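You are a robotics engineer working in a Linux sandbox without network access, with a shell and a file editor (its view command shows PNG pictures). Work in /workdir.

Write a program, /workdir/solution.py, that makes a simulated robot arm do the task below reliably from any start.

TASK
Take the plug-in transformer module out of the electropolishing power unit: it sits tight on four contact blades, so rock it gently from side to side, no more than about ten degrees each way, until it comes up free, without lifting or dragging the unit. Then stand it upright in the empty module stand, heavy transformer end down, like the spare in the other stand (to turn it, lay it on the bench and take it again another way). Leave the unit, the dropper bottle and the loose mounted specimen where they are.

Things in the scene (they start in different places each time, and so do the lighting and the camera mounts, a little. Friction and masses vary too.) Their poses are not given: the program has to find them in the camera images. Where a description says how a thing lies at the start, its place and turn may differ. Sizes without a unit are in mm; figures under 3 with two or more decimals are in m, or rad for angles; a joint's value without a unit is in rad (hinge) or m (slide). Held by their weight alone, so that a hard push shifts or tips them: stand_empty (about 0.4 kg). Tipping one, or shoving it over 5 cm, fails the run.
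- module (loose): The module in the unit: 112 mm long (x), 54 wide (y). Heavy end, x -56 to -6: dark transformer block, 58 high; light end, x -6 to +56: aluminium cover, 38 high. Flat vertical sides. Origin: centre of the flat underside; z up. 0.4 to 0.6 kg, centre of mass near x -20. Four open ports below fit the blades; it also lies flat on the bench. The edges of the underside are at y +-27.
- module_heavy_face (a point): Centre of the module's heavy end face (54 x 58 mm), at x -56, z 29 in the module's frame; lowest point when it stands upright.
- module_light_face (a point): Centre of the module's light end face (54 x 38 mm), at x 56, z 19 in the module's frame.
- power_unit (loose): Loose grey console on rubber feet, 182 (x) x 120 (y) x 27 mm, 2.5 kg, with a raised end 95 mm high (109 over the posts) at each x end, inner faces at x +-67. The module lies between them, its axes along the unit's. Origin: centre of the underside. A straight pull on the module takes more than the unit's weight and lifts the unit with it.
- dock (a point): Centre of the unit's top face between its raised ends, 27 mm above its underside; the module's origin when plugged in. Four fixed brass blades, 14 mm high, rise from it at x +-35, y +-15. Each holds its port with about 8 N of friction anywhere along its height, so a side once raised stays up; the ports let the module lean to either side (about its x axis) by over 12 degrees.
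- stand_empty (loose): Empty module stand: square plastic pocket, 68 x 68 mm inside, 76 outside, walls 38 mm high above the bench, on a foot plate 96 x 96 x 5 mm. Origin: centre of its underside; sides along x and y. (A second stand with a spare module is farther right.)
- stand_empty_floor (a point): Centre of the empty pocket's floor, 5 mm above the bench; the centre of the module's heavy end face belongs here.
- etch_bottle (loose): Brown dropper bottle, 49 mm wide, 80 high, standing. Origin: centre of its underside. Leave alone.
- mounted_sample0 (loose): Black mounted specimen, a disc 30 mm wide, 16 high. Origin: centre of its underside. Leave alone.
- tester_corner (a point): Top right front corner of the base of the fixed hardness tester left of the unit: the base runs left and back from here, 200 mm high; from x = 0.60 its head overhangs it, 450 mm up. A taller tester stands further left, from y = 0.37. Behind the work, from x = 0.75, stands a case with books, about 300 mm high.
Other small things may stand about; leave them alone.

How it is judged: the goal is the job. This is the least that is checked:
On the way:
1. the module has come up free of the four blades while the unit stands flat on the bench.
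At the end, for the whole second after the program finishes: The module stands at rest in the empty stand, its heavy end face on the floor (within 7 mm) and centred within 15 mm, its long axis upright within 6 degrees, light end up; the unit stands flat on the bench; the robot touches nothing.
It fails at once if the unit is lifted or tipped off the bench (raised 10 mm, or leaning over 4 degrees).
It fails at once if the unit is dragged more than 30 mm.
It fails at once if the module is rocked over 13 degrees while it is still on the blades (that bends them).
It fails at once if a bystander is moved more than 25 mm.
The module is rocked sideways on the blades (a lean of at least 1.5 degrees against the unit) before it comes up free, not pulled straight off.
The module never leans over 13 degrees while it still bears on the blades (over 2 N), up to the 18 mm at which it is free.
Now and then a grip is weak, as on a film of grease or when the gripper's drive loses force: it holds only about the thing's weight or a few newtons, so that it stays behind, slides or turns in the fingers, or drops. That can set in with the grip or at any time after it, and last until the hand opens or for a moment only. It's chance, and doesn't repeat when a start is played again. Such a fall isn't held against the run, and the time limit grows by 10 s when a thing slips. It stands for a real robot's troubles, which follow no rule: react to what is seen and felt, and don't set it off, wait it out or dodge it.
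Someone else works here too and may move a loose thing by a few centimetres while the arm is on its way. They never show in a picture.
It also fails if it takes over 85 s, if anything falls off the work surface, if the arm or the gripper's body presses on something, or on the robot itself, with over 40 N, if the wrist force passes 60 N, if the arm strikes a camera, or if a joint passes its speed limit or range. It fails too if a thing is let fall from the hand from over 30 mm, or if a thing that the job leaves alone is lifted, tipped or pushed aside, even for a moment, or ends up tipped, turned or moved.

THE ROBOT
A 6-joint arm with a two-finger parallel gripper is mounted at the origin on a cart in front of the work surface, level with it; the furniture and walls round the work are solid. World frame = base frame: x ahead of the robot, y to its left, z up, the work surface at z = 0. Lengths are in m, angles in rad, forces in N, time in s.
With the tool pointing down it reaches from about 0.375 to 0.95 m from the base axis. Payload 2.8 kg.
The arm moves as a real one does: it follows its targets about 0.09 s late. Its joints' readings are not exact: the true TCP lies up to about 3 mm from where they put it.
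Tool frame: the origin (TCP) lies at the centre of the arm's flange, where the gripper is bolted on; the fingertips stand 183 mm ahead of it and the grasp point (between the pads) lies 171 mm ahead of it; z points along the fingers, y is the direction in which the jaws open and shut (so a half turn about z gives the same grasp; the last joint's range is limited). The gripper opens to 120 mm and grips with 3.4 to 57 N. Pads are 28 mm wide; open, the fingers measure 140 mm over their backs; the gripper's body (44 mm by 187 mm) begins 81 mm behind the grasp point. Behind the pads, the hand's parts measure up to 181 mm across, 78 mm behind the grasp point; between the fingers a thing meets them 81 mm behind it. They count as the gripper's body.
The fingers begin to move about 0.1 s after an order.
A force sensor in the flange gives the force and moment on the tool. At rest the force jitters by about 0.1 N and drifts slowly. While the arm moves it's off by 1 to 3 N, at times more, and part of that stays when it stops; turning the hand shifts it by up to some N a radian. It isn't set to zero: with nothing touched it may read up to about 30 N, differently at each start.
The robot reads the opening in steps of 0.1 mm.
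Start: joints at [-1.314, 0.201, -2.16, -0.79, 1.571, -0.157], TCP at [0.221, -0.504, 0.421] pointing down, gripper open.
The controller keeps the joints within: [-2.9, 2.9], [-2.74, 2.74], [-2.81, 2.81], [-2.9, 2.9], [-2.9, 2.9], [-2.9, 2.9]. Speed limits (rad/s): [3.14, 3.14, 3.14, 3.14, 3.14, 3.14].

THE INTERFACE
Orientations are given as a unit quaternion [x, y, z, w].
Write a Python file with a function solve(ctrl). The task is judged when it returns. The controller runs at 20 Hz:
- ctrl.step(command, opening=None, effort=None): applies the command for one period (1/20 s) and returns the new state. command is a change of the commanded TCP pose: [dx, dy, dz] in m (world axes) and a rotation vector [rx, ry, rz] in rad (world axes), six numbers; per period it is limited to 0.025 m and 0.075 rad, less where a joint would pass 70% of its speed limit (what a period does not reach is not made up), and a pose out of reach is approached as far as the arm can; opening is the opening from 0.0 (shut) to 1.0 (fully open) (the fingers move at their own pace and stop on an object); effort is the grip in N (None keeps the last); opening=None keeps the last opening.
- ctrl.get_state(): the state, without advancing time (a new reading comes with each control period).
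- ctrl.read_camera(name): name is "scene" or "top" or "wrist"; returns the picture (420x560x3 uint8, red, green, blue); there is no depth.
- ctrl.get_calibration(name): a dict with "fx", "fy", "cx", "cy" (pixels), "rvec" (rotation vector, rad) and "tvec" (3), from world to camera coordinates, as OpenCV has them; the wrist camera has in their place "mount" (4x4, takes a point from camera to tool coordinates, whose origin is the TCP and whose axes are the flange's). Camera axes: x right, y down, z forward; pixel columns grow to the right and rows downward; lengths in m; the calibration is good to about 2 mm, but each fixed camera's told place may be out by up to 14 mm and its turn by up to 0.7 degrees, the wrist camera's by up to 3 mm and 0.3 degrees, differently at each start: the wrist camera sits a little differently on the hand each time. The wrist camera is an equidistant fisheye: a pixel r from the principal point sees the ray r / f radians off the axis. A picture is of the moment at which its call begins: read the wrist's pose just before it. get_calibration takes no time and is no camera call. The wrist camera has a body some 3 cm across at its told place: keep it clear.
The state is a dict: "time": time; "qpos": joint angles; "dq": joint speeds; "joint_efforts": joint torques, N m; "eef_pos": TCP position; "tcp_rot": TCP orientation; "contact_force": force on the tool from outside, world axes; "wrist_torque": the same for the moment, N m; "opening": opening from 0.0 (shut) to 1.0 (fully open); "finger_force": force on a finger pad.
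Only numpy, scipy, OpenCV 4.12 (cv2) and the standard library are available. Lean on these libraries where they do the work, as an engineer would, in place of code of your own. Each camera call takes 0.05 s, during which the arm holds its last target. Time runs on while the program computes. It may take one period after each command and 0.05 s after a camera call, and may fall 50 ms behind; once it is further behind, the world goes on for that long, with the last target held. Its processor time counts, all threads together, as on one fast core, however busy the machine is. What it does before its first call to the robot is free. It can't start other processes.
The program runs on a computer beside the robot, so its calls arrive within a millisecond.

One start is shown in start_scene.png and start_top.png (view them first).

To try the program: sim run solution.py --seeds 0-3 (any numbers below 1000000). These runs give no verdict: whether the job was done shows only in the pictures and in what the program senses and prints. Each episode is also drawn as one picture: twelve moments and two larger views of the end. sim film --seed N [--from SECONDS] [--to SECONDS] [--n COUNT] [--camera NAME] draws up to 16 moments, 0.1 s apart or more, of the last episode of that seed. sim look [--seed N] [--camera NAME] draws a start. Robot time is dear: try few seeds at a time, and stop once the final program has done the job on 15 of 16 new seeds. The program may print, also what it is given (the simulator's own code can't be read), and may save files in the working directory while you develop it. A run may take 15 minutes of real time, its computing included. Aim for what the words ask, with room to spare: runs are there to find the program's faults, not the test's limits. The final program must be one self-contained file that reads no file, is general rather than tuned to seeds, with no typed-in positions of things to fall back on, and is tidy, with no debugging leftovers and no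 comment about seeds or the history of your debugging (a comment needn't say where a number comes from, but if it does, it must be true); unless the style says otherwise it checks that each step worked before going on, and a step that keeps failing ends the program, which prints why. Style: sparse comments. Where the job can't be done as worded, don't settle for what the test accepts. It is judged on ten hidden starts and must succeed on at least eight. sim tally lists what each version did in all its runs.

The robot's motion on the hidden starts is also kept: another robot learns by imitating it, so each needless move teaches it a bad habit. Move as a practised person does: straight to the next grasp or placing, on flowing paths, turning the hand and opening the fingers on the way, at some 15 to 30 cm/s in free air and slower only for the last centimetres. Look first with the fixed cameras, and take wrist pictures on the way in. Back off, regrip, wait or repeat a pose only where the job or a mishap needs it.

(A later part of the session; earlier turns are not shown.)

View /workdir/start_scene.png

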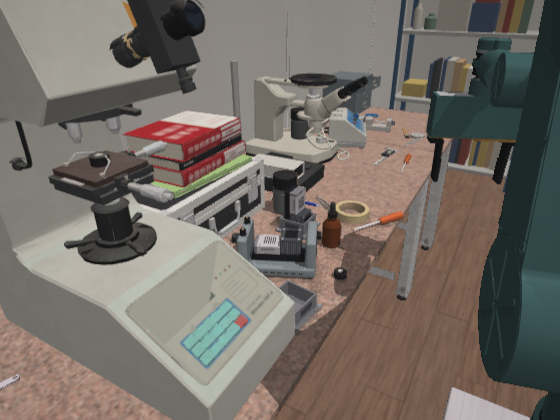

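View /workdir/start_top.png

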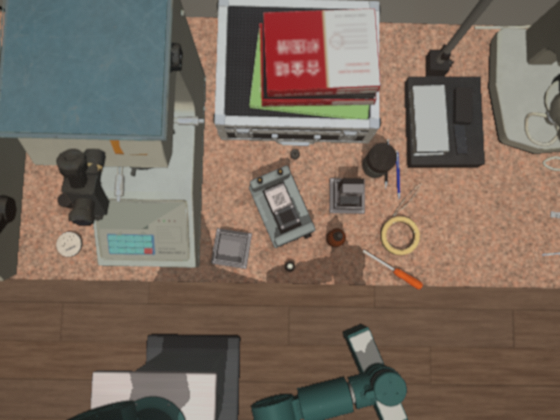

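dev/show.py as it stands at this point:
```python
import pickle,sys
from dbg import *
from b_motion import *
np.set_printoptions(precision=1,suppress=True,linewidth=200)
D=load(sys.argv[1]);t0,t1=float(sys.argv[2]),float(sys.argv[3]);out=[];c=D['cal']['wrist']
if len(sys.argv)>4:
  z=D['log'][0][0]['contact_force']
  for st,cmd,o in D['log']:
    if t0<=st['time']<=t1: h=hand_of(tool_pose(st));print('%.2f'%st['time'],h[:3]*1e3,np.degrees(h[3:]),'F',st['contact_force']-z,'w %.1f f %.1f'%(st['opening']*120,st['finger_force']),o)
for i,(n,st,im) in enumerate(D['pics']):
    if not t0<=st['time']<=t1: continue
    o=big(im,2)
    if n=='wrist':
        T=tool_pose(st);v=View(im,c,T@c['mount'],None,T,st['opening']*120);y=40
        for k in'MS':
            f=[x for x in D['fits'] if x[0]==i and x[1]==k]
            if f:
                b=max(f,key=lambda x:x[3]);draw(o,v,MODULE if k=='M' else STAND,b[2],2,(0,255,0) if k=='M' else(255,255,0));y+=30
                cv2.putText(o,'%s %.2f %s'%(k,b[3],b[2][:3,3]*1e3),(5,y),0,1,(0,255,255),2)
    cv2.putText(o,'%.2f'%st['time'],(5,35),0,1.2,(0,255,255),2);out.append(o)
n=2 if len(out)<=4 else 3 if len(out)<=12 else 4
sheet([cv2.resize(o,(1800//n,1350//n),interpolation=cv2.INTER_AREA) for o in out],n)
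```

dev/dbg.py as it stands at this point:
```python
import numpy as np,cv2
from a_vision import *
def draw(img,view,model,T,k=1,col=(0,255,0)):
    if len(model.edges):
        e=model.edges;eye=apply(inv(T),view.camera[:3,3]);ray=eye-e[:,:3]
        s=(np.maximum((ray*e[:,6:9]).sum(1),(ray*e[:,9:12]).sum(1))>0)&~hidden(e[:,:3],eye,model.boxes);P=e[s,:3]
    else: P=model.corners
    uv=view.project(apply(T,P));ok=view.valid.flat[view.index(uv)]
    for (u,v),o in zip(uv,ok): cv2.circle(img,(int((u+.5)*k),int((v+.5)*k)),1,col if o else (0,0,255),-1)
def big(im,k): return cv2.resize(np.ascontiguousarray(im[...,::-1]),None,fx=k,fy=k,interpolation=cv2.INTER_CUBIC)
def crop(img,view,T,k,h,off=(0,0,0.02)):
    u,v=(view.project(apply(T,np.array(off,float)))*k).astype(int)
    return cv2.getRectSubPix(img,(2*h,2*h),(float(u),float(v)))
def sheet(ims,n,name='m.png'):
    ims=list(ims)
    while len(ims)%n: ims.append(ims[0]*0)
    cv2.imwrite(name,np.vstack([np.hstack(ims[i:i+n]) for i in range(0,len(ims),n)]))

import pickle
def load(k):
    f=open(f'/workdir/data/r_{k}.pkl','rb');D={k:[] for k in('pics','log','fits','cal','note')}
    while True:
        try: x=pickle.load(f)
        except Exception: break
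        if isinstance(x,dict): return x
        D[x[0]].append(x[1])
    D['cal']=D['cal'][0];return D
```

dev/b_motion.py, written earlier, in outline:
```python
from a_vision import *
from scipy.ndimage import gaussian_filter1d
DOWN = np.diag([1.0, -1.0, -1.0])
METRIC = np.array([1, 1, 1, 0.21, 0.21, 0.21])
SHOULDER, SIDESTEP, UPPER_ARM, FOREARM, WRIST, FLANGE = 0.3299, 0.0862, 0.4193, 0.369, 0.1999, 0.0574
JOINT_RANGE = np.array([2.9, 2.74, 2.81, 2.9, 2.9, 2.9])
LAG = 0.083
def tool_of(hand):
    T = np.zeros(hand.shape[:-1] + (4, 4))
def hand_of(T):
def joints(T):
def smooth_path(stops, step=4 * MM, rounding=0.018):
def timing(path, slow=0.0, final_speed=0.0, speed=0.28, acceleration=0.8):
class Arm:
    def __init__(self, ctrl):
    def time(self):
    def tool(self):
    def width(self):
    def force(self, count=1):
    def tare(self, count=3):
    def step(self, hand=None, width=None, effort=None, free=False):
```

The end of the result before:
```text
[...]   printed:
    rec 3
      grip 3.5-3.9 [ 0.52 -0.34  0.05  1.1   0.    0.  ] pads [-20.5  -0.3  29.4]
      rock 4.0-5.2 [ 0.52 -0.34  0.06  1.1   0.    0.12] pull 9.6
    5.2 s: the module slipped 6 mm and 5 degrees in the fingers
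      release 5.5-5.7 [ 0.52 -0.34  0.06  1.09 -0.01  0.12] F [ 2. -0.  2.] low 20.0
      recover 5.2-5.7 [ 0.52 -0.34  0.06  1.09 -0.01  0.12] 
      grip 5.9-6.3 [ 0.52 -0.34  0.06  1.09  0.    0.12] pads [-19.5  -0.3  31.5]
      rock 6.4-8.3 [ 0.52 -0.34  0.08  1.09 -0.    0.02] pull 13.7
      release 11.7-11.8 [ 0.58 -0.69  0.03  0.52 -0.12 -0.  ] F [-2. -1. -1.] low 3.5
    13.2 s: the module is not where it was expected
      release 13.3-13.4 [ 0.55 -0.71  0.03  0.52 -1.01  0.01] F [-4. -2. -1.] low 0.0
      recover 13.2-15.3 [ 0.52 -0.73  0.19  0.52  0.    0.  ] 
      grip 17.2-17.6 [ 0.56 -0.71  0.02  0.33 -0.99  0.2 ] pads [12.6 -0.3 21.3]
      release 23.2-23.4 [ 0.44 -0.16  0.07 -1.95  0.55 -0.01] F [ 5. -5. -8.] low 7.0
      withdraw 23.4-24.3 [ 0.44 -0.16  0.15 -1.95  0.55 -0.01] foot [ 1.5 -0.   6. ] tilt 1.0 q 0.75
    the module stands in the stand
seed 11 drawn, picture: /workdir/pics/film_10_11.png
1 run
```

```bash
cd /workdir; python3 dev/show.py 2 10.5 28; cp m.png m2.png; python3 dev/show.py 3 6 25
```

View /workdir/m2.png

View /workdir/m.png

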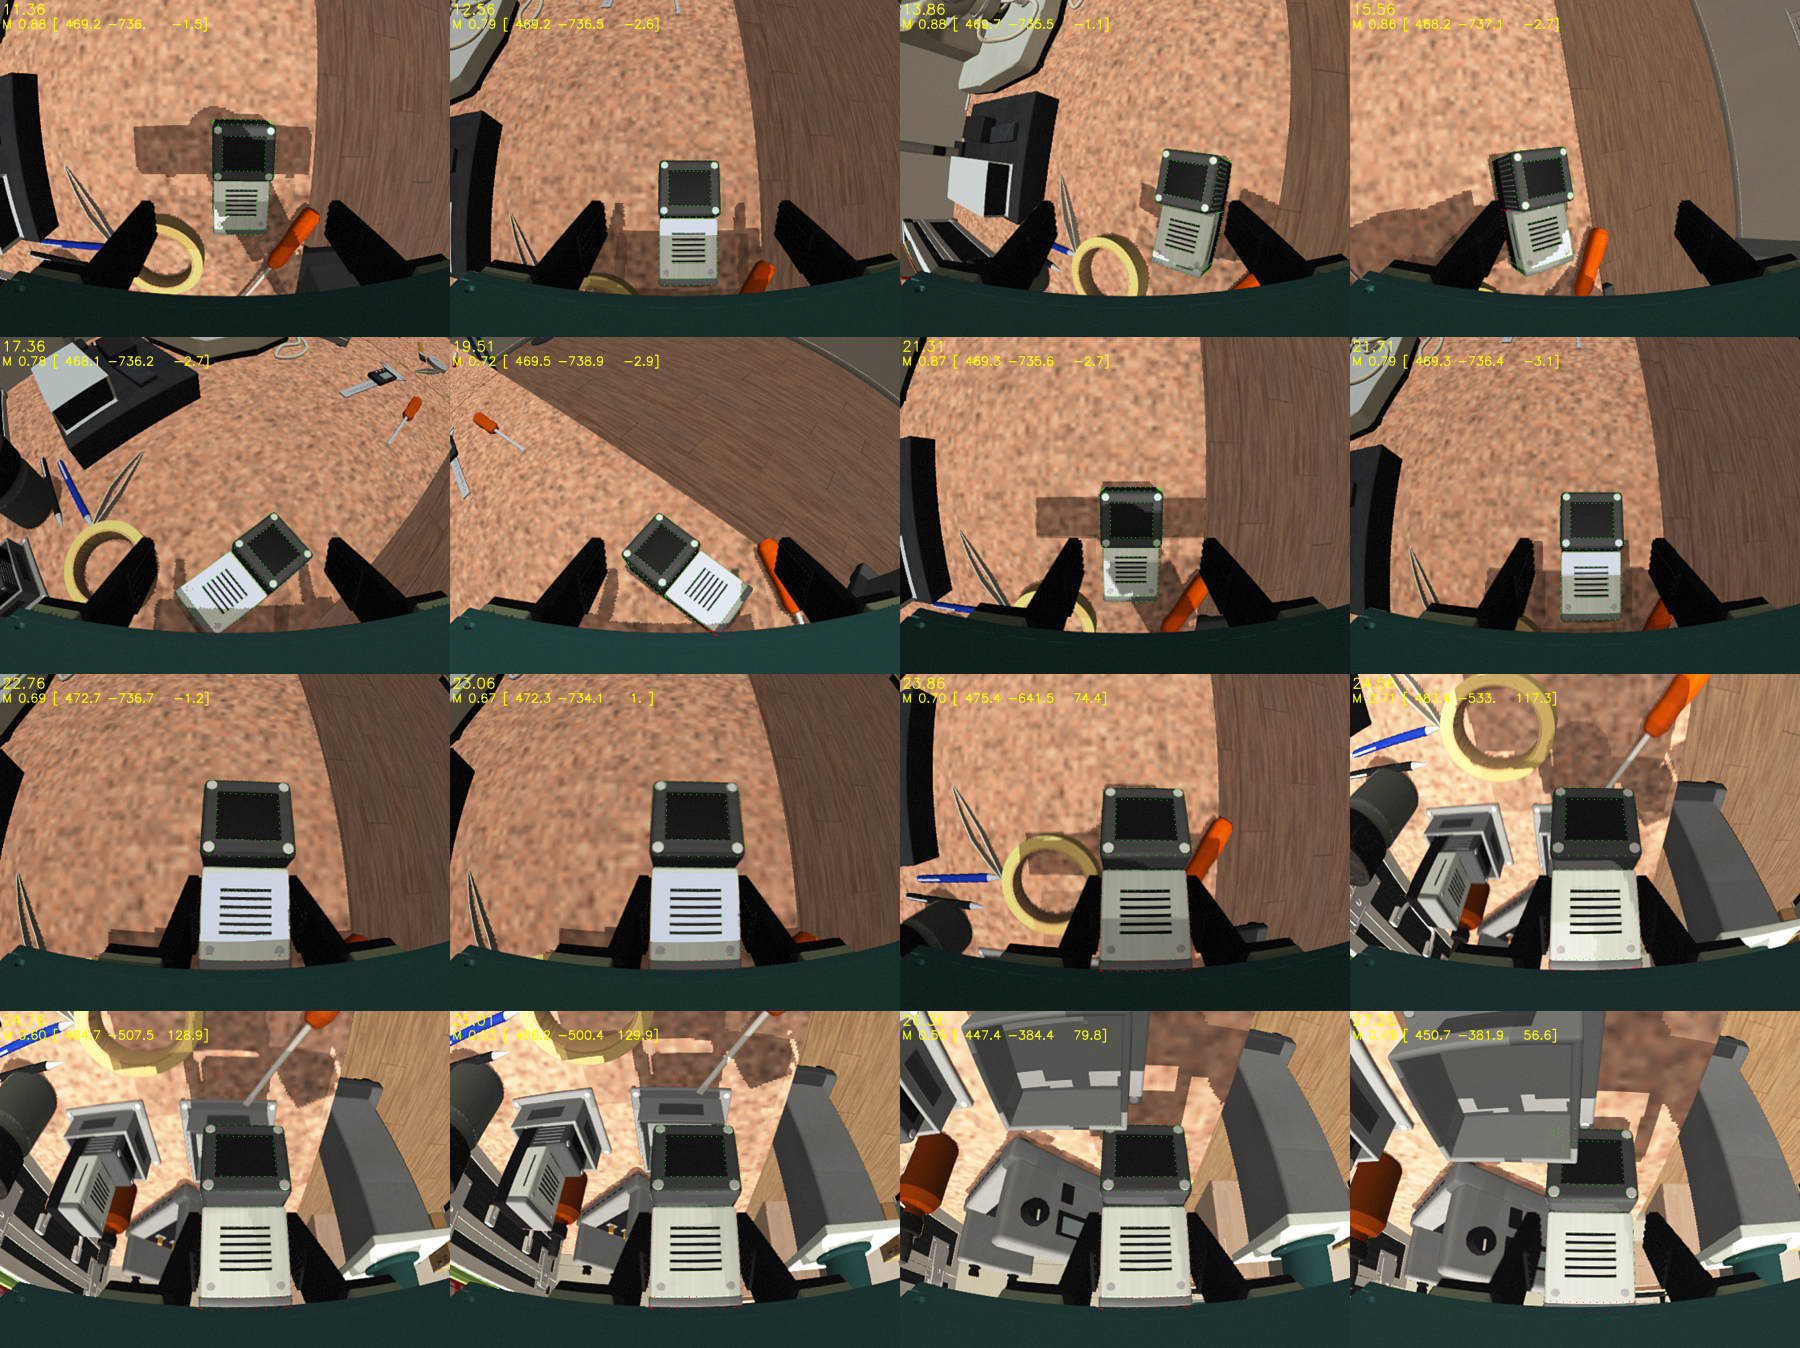

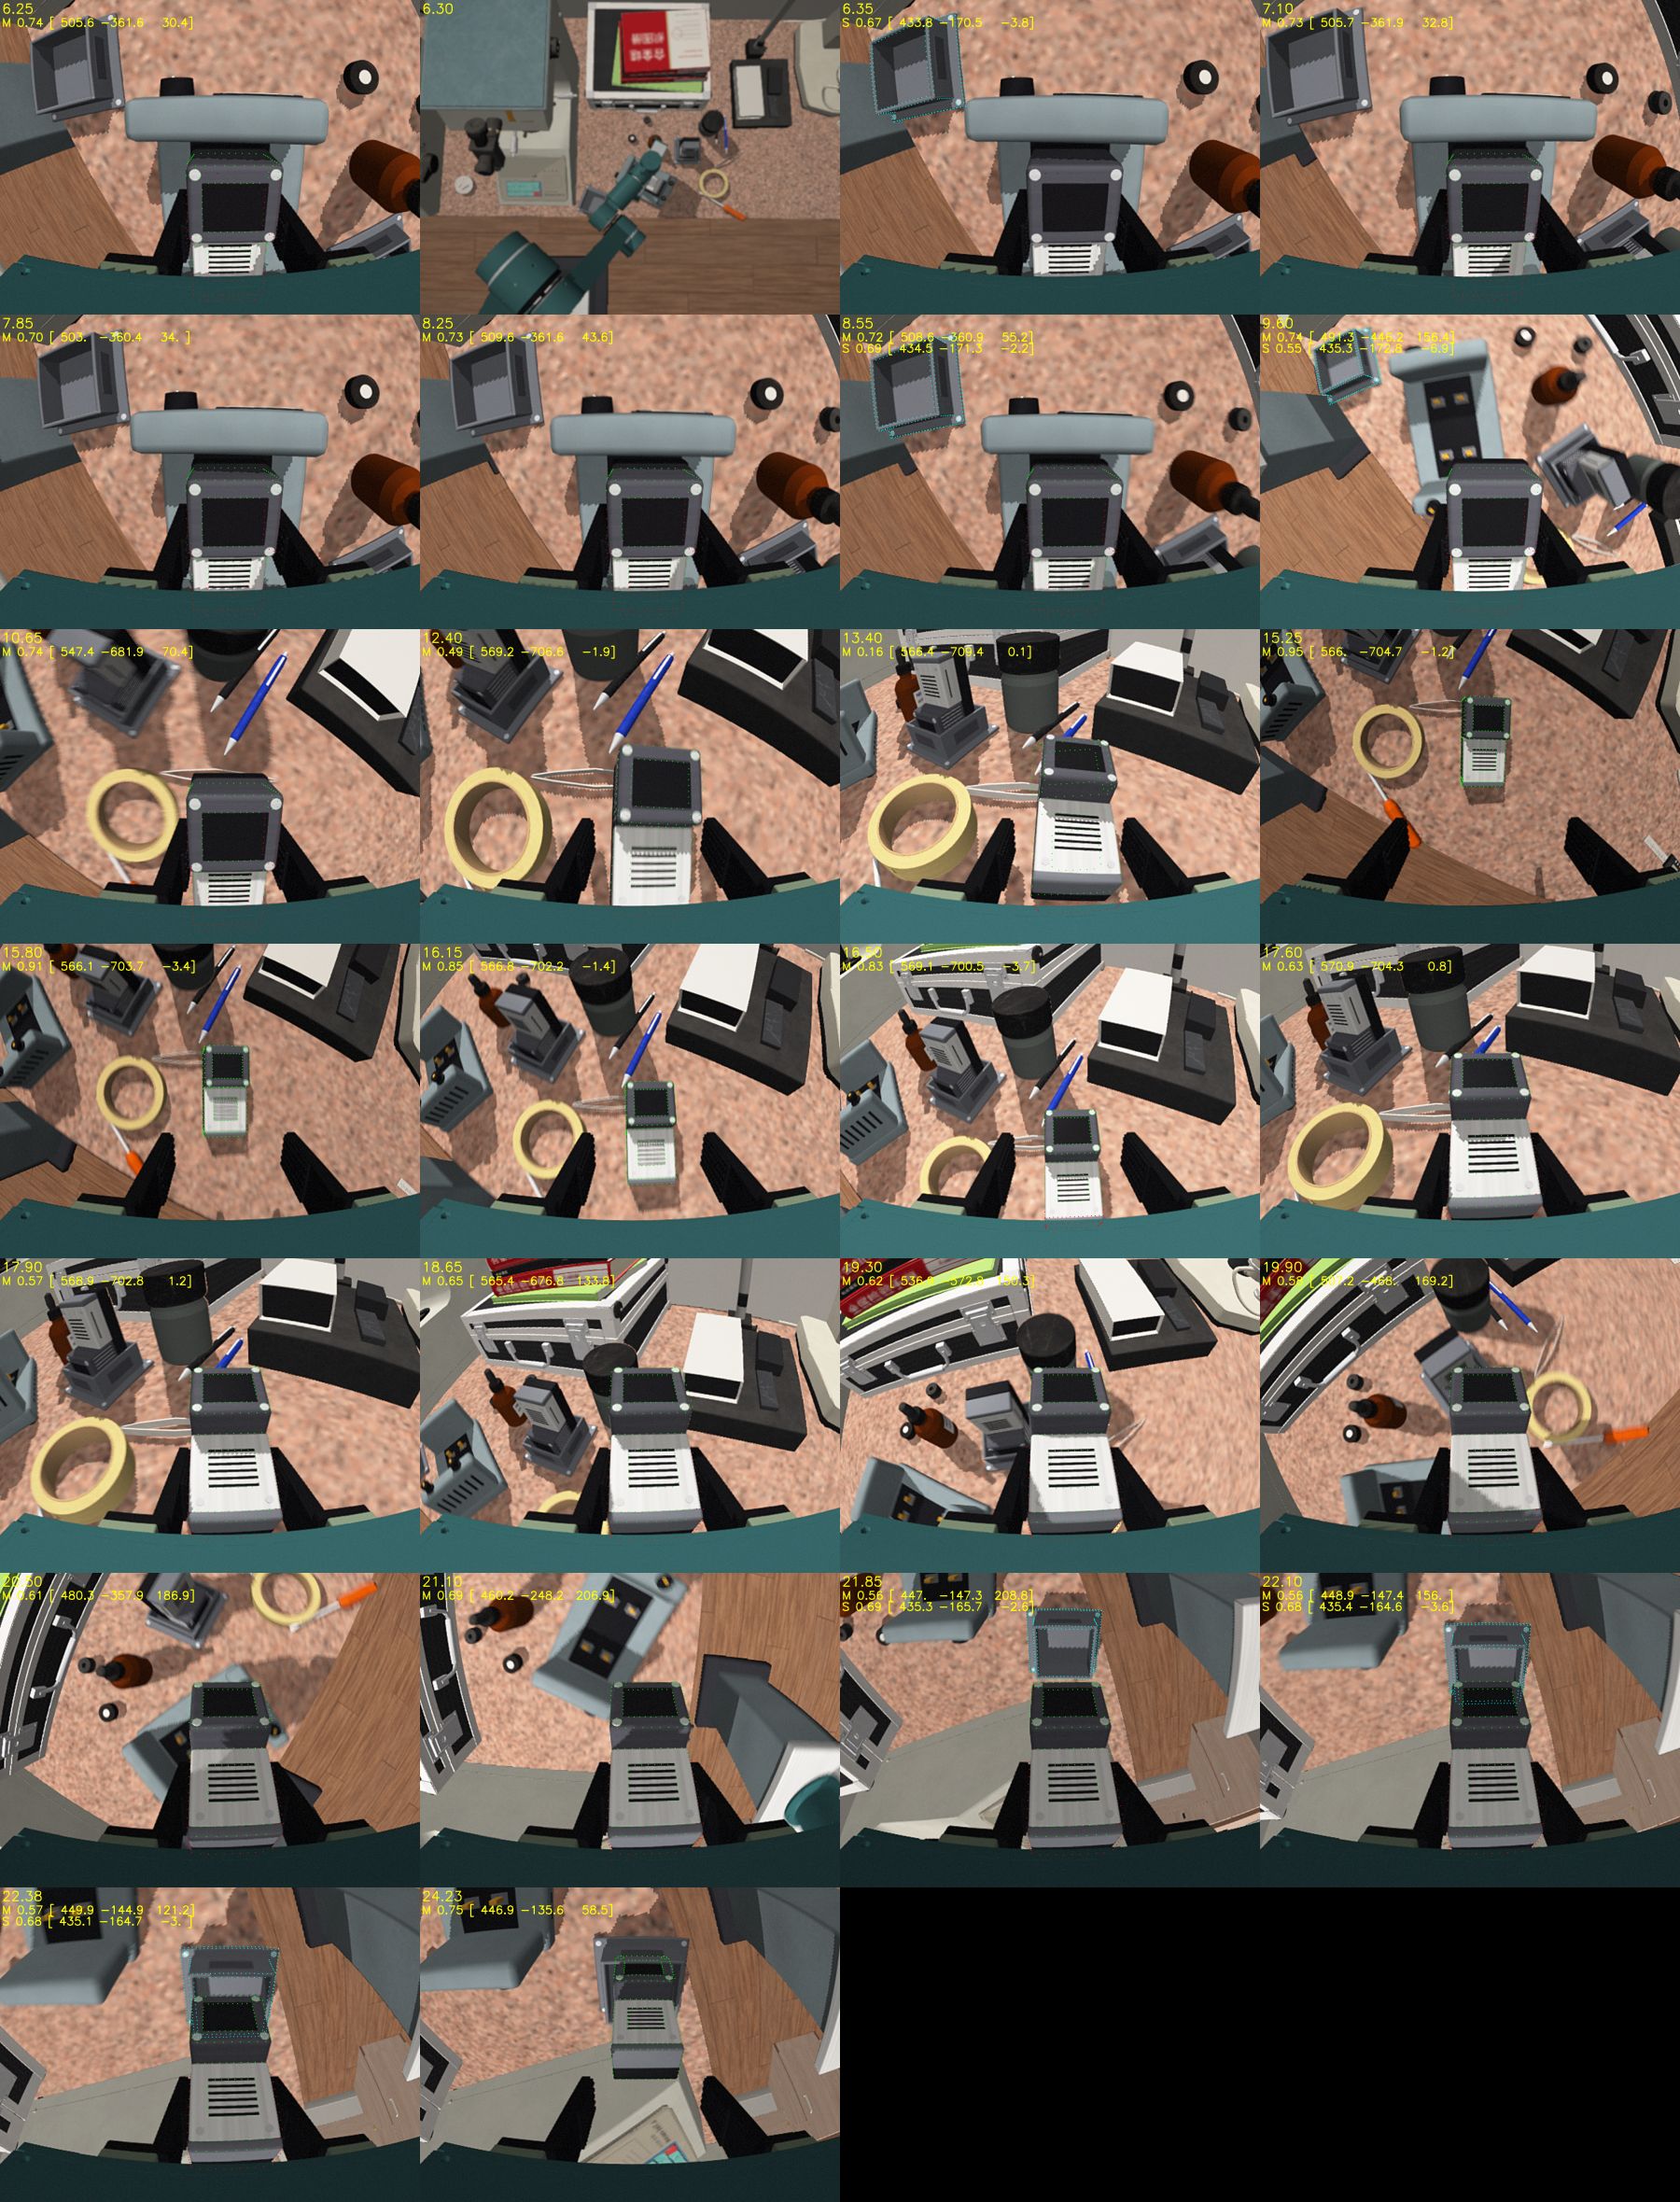

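```bash
cd /workdir; cat > dev/t5.py <<'E'
from dbg import *
from b_motion import *
np.set_printoptions(precision=1,suppress=True,linewidth=200)
def best(D,i,k='M'):
    f=[x for x in D['fits'] if x[0]==i and x[1]==k];return max(f,key=lambda x:x[3]) if f else None
def view(D,i):
    n,st,im=D['pics'][i];c=D['cal']['wrist'];T=tool_pose(st);return View(im,c,T@c['mount'],None,T,st['opening']*120),im
def at(D,t): return int(np.argmin([abs(p[1]['time']-t) for p in D['pics']]))
def face(D,t,fn,k='M'):
    i=at(D,t);v,im=view(D,i);M=best(D,i,k)[2]
    a,b=np.meshgrid(np.arange(-60,60,.2),np.arange(40,-40,-.2));P=np.stack(np.broadcast_arrays(*fn(a,b)),-1)*1e-3
    uv=v.project(apply(M,P)).astype('f');o=cv2.remap(np.ascontiguousarray(im[...,::-1]),uv[...,0],uv[...,1],cv2.INTER_CUBIC)
    o=np.uint8(255*(o/255)**.6)
    for x in range(0,600,50):
        for y in range(0,400,50): cv2.circle(o,(x,y),2 if (x,y)!=(300,200) else 4,(0,255,0),-1)
    return o
if __name__=='__main__':
  A,B=load(2),load(3)
  for D,t0,t1 in((B,3,23),(A,22,28)):
    for i,(n,st,im) in enumerate(D['pics']):
        b=best(D,i)
        if b and t0<st['time']<t1 and st['opening']<.5:
            H=inv(b[2])@tool_pose(st);print('%.2f q%.2f'%(st['time'],b[3]),apply(H,GRASP*Z)*1e3,np.degrees(hand_of(shifted(H,X*.5))[3:]),st['finger_force'])
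  print([(round(l[0]['time'],2),round(l[0]['finger_force'])) for l in A['log'] if 24<l[0]['time']<25])
  sheet([face(A,13.86,lambda a,b:(a,27,b+30)),face(A,13.86,lambda a,b:(a,-27,b+30)),face(A,15.56,lambda a,b:(a,-27,b+30)),face(A,15.56,lambda a,b:(a,27,b+30)),face(B,24.23,lambda a,b:(56,a,b+30)),face(A,12.56,lambda a,b:(a,b,58)),face(A,22.76,lambda a,b:(a,b,38)),face(A,22.76,lambda a,b:(a,b,58)),face(B,21.85,lambda a,b:(a,b*1.5,5),'S'),face(B,21.85,lambda a,b:(a,b*1.5,38),'S'),face(B,6.35,lambda a,b:(a,b*1.5,38),'S'),face(B,6.35,lambda a,b:(a,b*1.5,5),'S')],3)
E
python3 dev/t5.py
```

View /workdir/m.png

```text
3.85 q0.72 [-20.5  -0.3  29.4] [-179.7   -1.6    0.5] 56.98033735156059
4.40 q0.69 [-22.1  -0.4  31. ] [-179.6   -3.1    0.7] 56.97526725009084
5.15 q0.72 [-24.8  -0.3  33.3] [-180.    -6.7    0.7] 56.96088396012783
5.40 q0.76 [-25.2  -0.3  34.1] [-180.   -7.    1.] 56.95688411593437
6.25 q0.74 [-19.5  -0.3  31.5] [-180.2   -6.6    1.2] 56.9669035077095
7.10 q0.73 [-19.7  -0.1  31.9] [-180.1   -6.6    0.7] 56.975070589796815
7.85 q0.70 [-19.5  -0.1  31.5] [-180.1   -6.5    0.6] 56.98537940552342
8.25 q0.73 [-19.7  -0.   31.9] [-180.2   -6.7    0.7] 56.97079546845998
8.55 q0.72 [-19.7  -0.1  31.9] [-180.2   -6.7    0.7] 56.971186424379994
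9.60 q0.74 [-19.6   0.6  31.6] [-179.7   -6.6   -0.6] 56.97069593876222
10.65 q0.74 [-19.9   0.2  32.5] [-180.1   -6.8   -0. ] 56.971493592754996
17.60 q0.63 [12.6 -0.3 21.3] [-181.8  -57.8    1.4] 61.592652208728396
17.90 q0.57 [12.9 -0.5 21.6] [-182.4  -57.4    2.2] 56.61212736108112
18.65 q0.65 [12.2 -0.3 21. ] [-181.6  -58.2    1.2] 56.551670999469934
19.30 q0.62 [12.5 -0.2 21.5] [-181.4  -57.8    0.7] 56.550086294155335
19.90 q0.58 [12.2 -0.2 21.1] [-181.5  -58.1    0.8] 56.5519664362364
20.50 q0.61 [12.  -0.4 20.8] [-182.1  -58.3    1.9] 56.556040604336886
21.10 q0.69 [12.2 -0.4 21. ] [-182.   -58.5    1.7] 56.55642958336102
21.85 q0.56 [11.2 -0.4 20. ] [-182.1  -59.1    2.1] 56.56367302239232
22.10 q0.56 [12.2 -0.3 20.9] [-181.6  -58.1    1.1] 56.56534939735138
22.38 q0.57 [11.7 -0.3 20.2] [-181.7  -58.5    1.3] 56.57819312880747
22.76 q0.69 [12.   1.7 24.2] [-178.1  -36.6   -1. ] 56.5661658346653
23.06 q0.67 [12.   1.8 24.4] [-179.   -37.3   -1. ] 57.54702463746071
23.86 q0.70 [10.6  1.6 26.6] [-179.6  -43.3   -0.4] 56.999738439917564
24.56 q0.71 [11.3  1.5 27.5] [-179.8  -42.7   -0.1] 56.9997476041317
24.76 q0.60 [10.1  1.6 25.2] [-179.8  -44.6    0.2] 56.9999335706234
25.01 q0.53 [10.6  1.4 26. ] [-180.3  -44.6    1.2] 56.99995167553425
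26.36 q0.56 [10.2  1.5 25.4] [-180.1  -44.5    0.8] 56.99971631169319
[(24.01, 57), (24.06, 57), (24.11, 57), (24.16, 57), (24.21, 57), (24.26, 57), (24.31, 57), (24.36, 57), (24.41, 57), (24.46, 57), (24.51, 57), (24.56, 57), (24.66, 57), (24.71, 57), (24.76, 57), (24.86, 57), (24.91, 57), (24.96, 57)]
```

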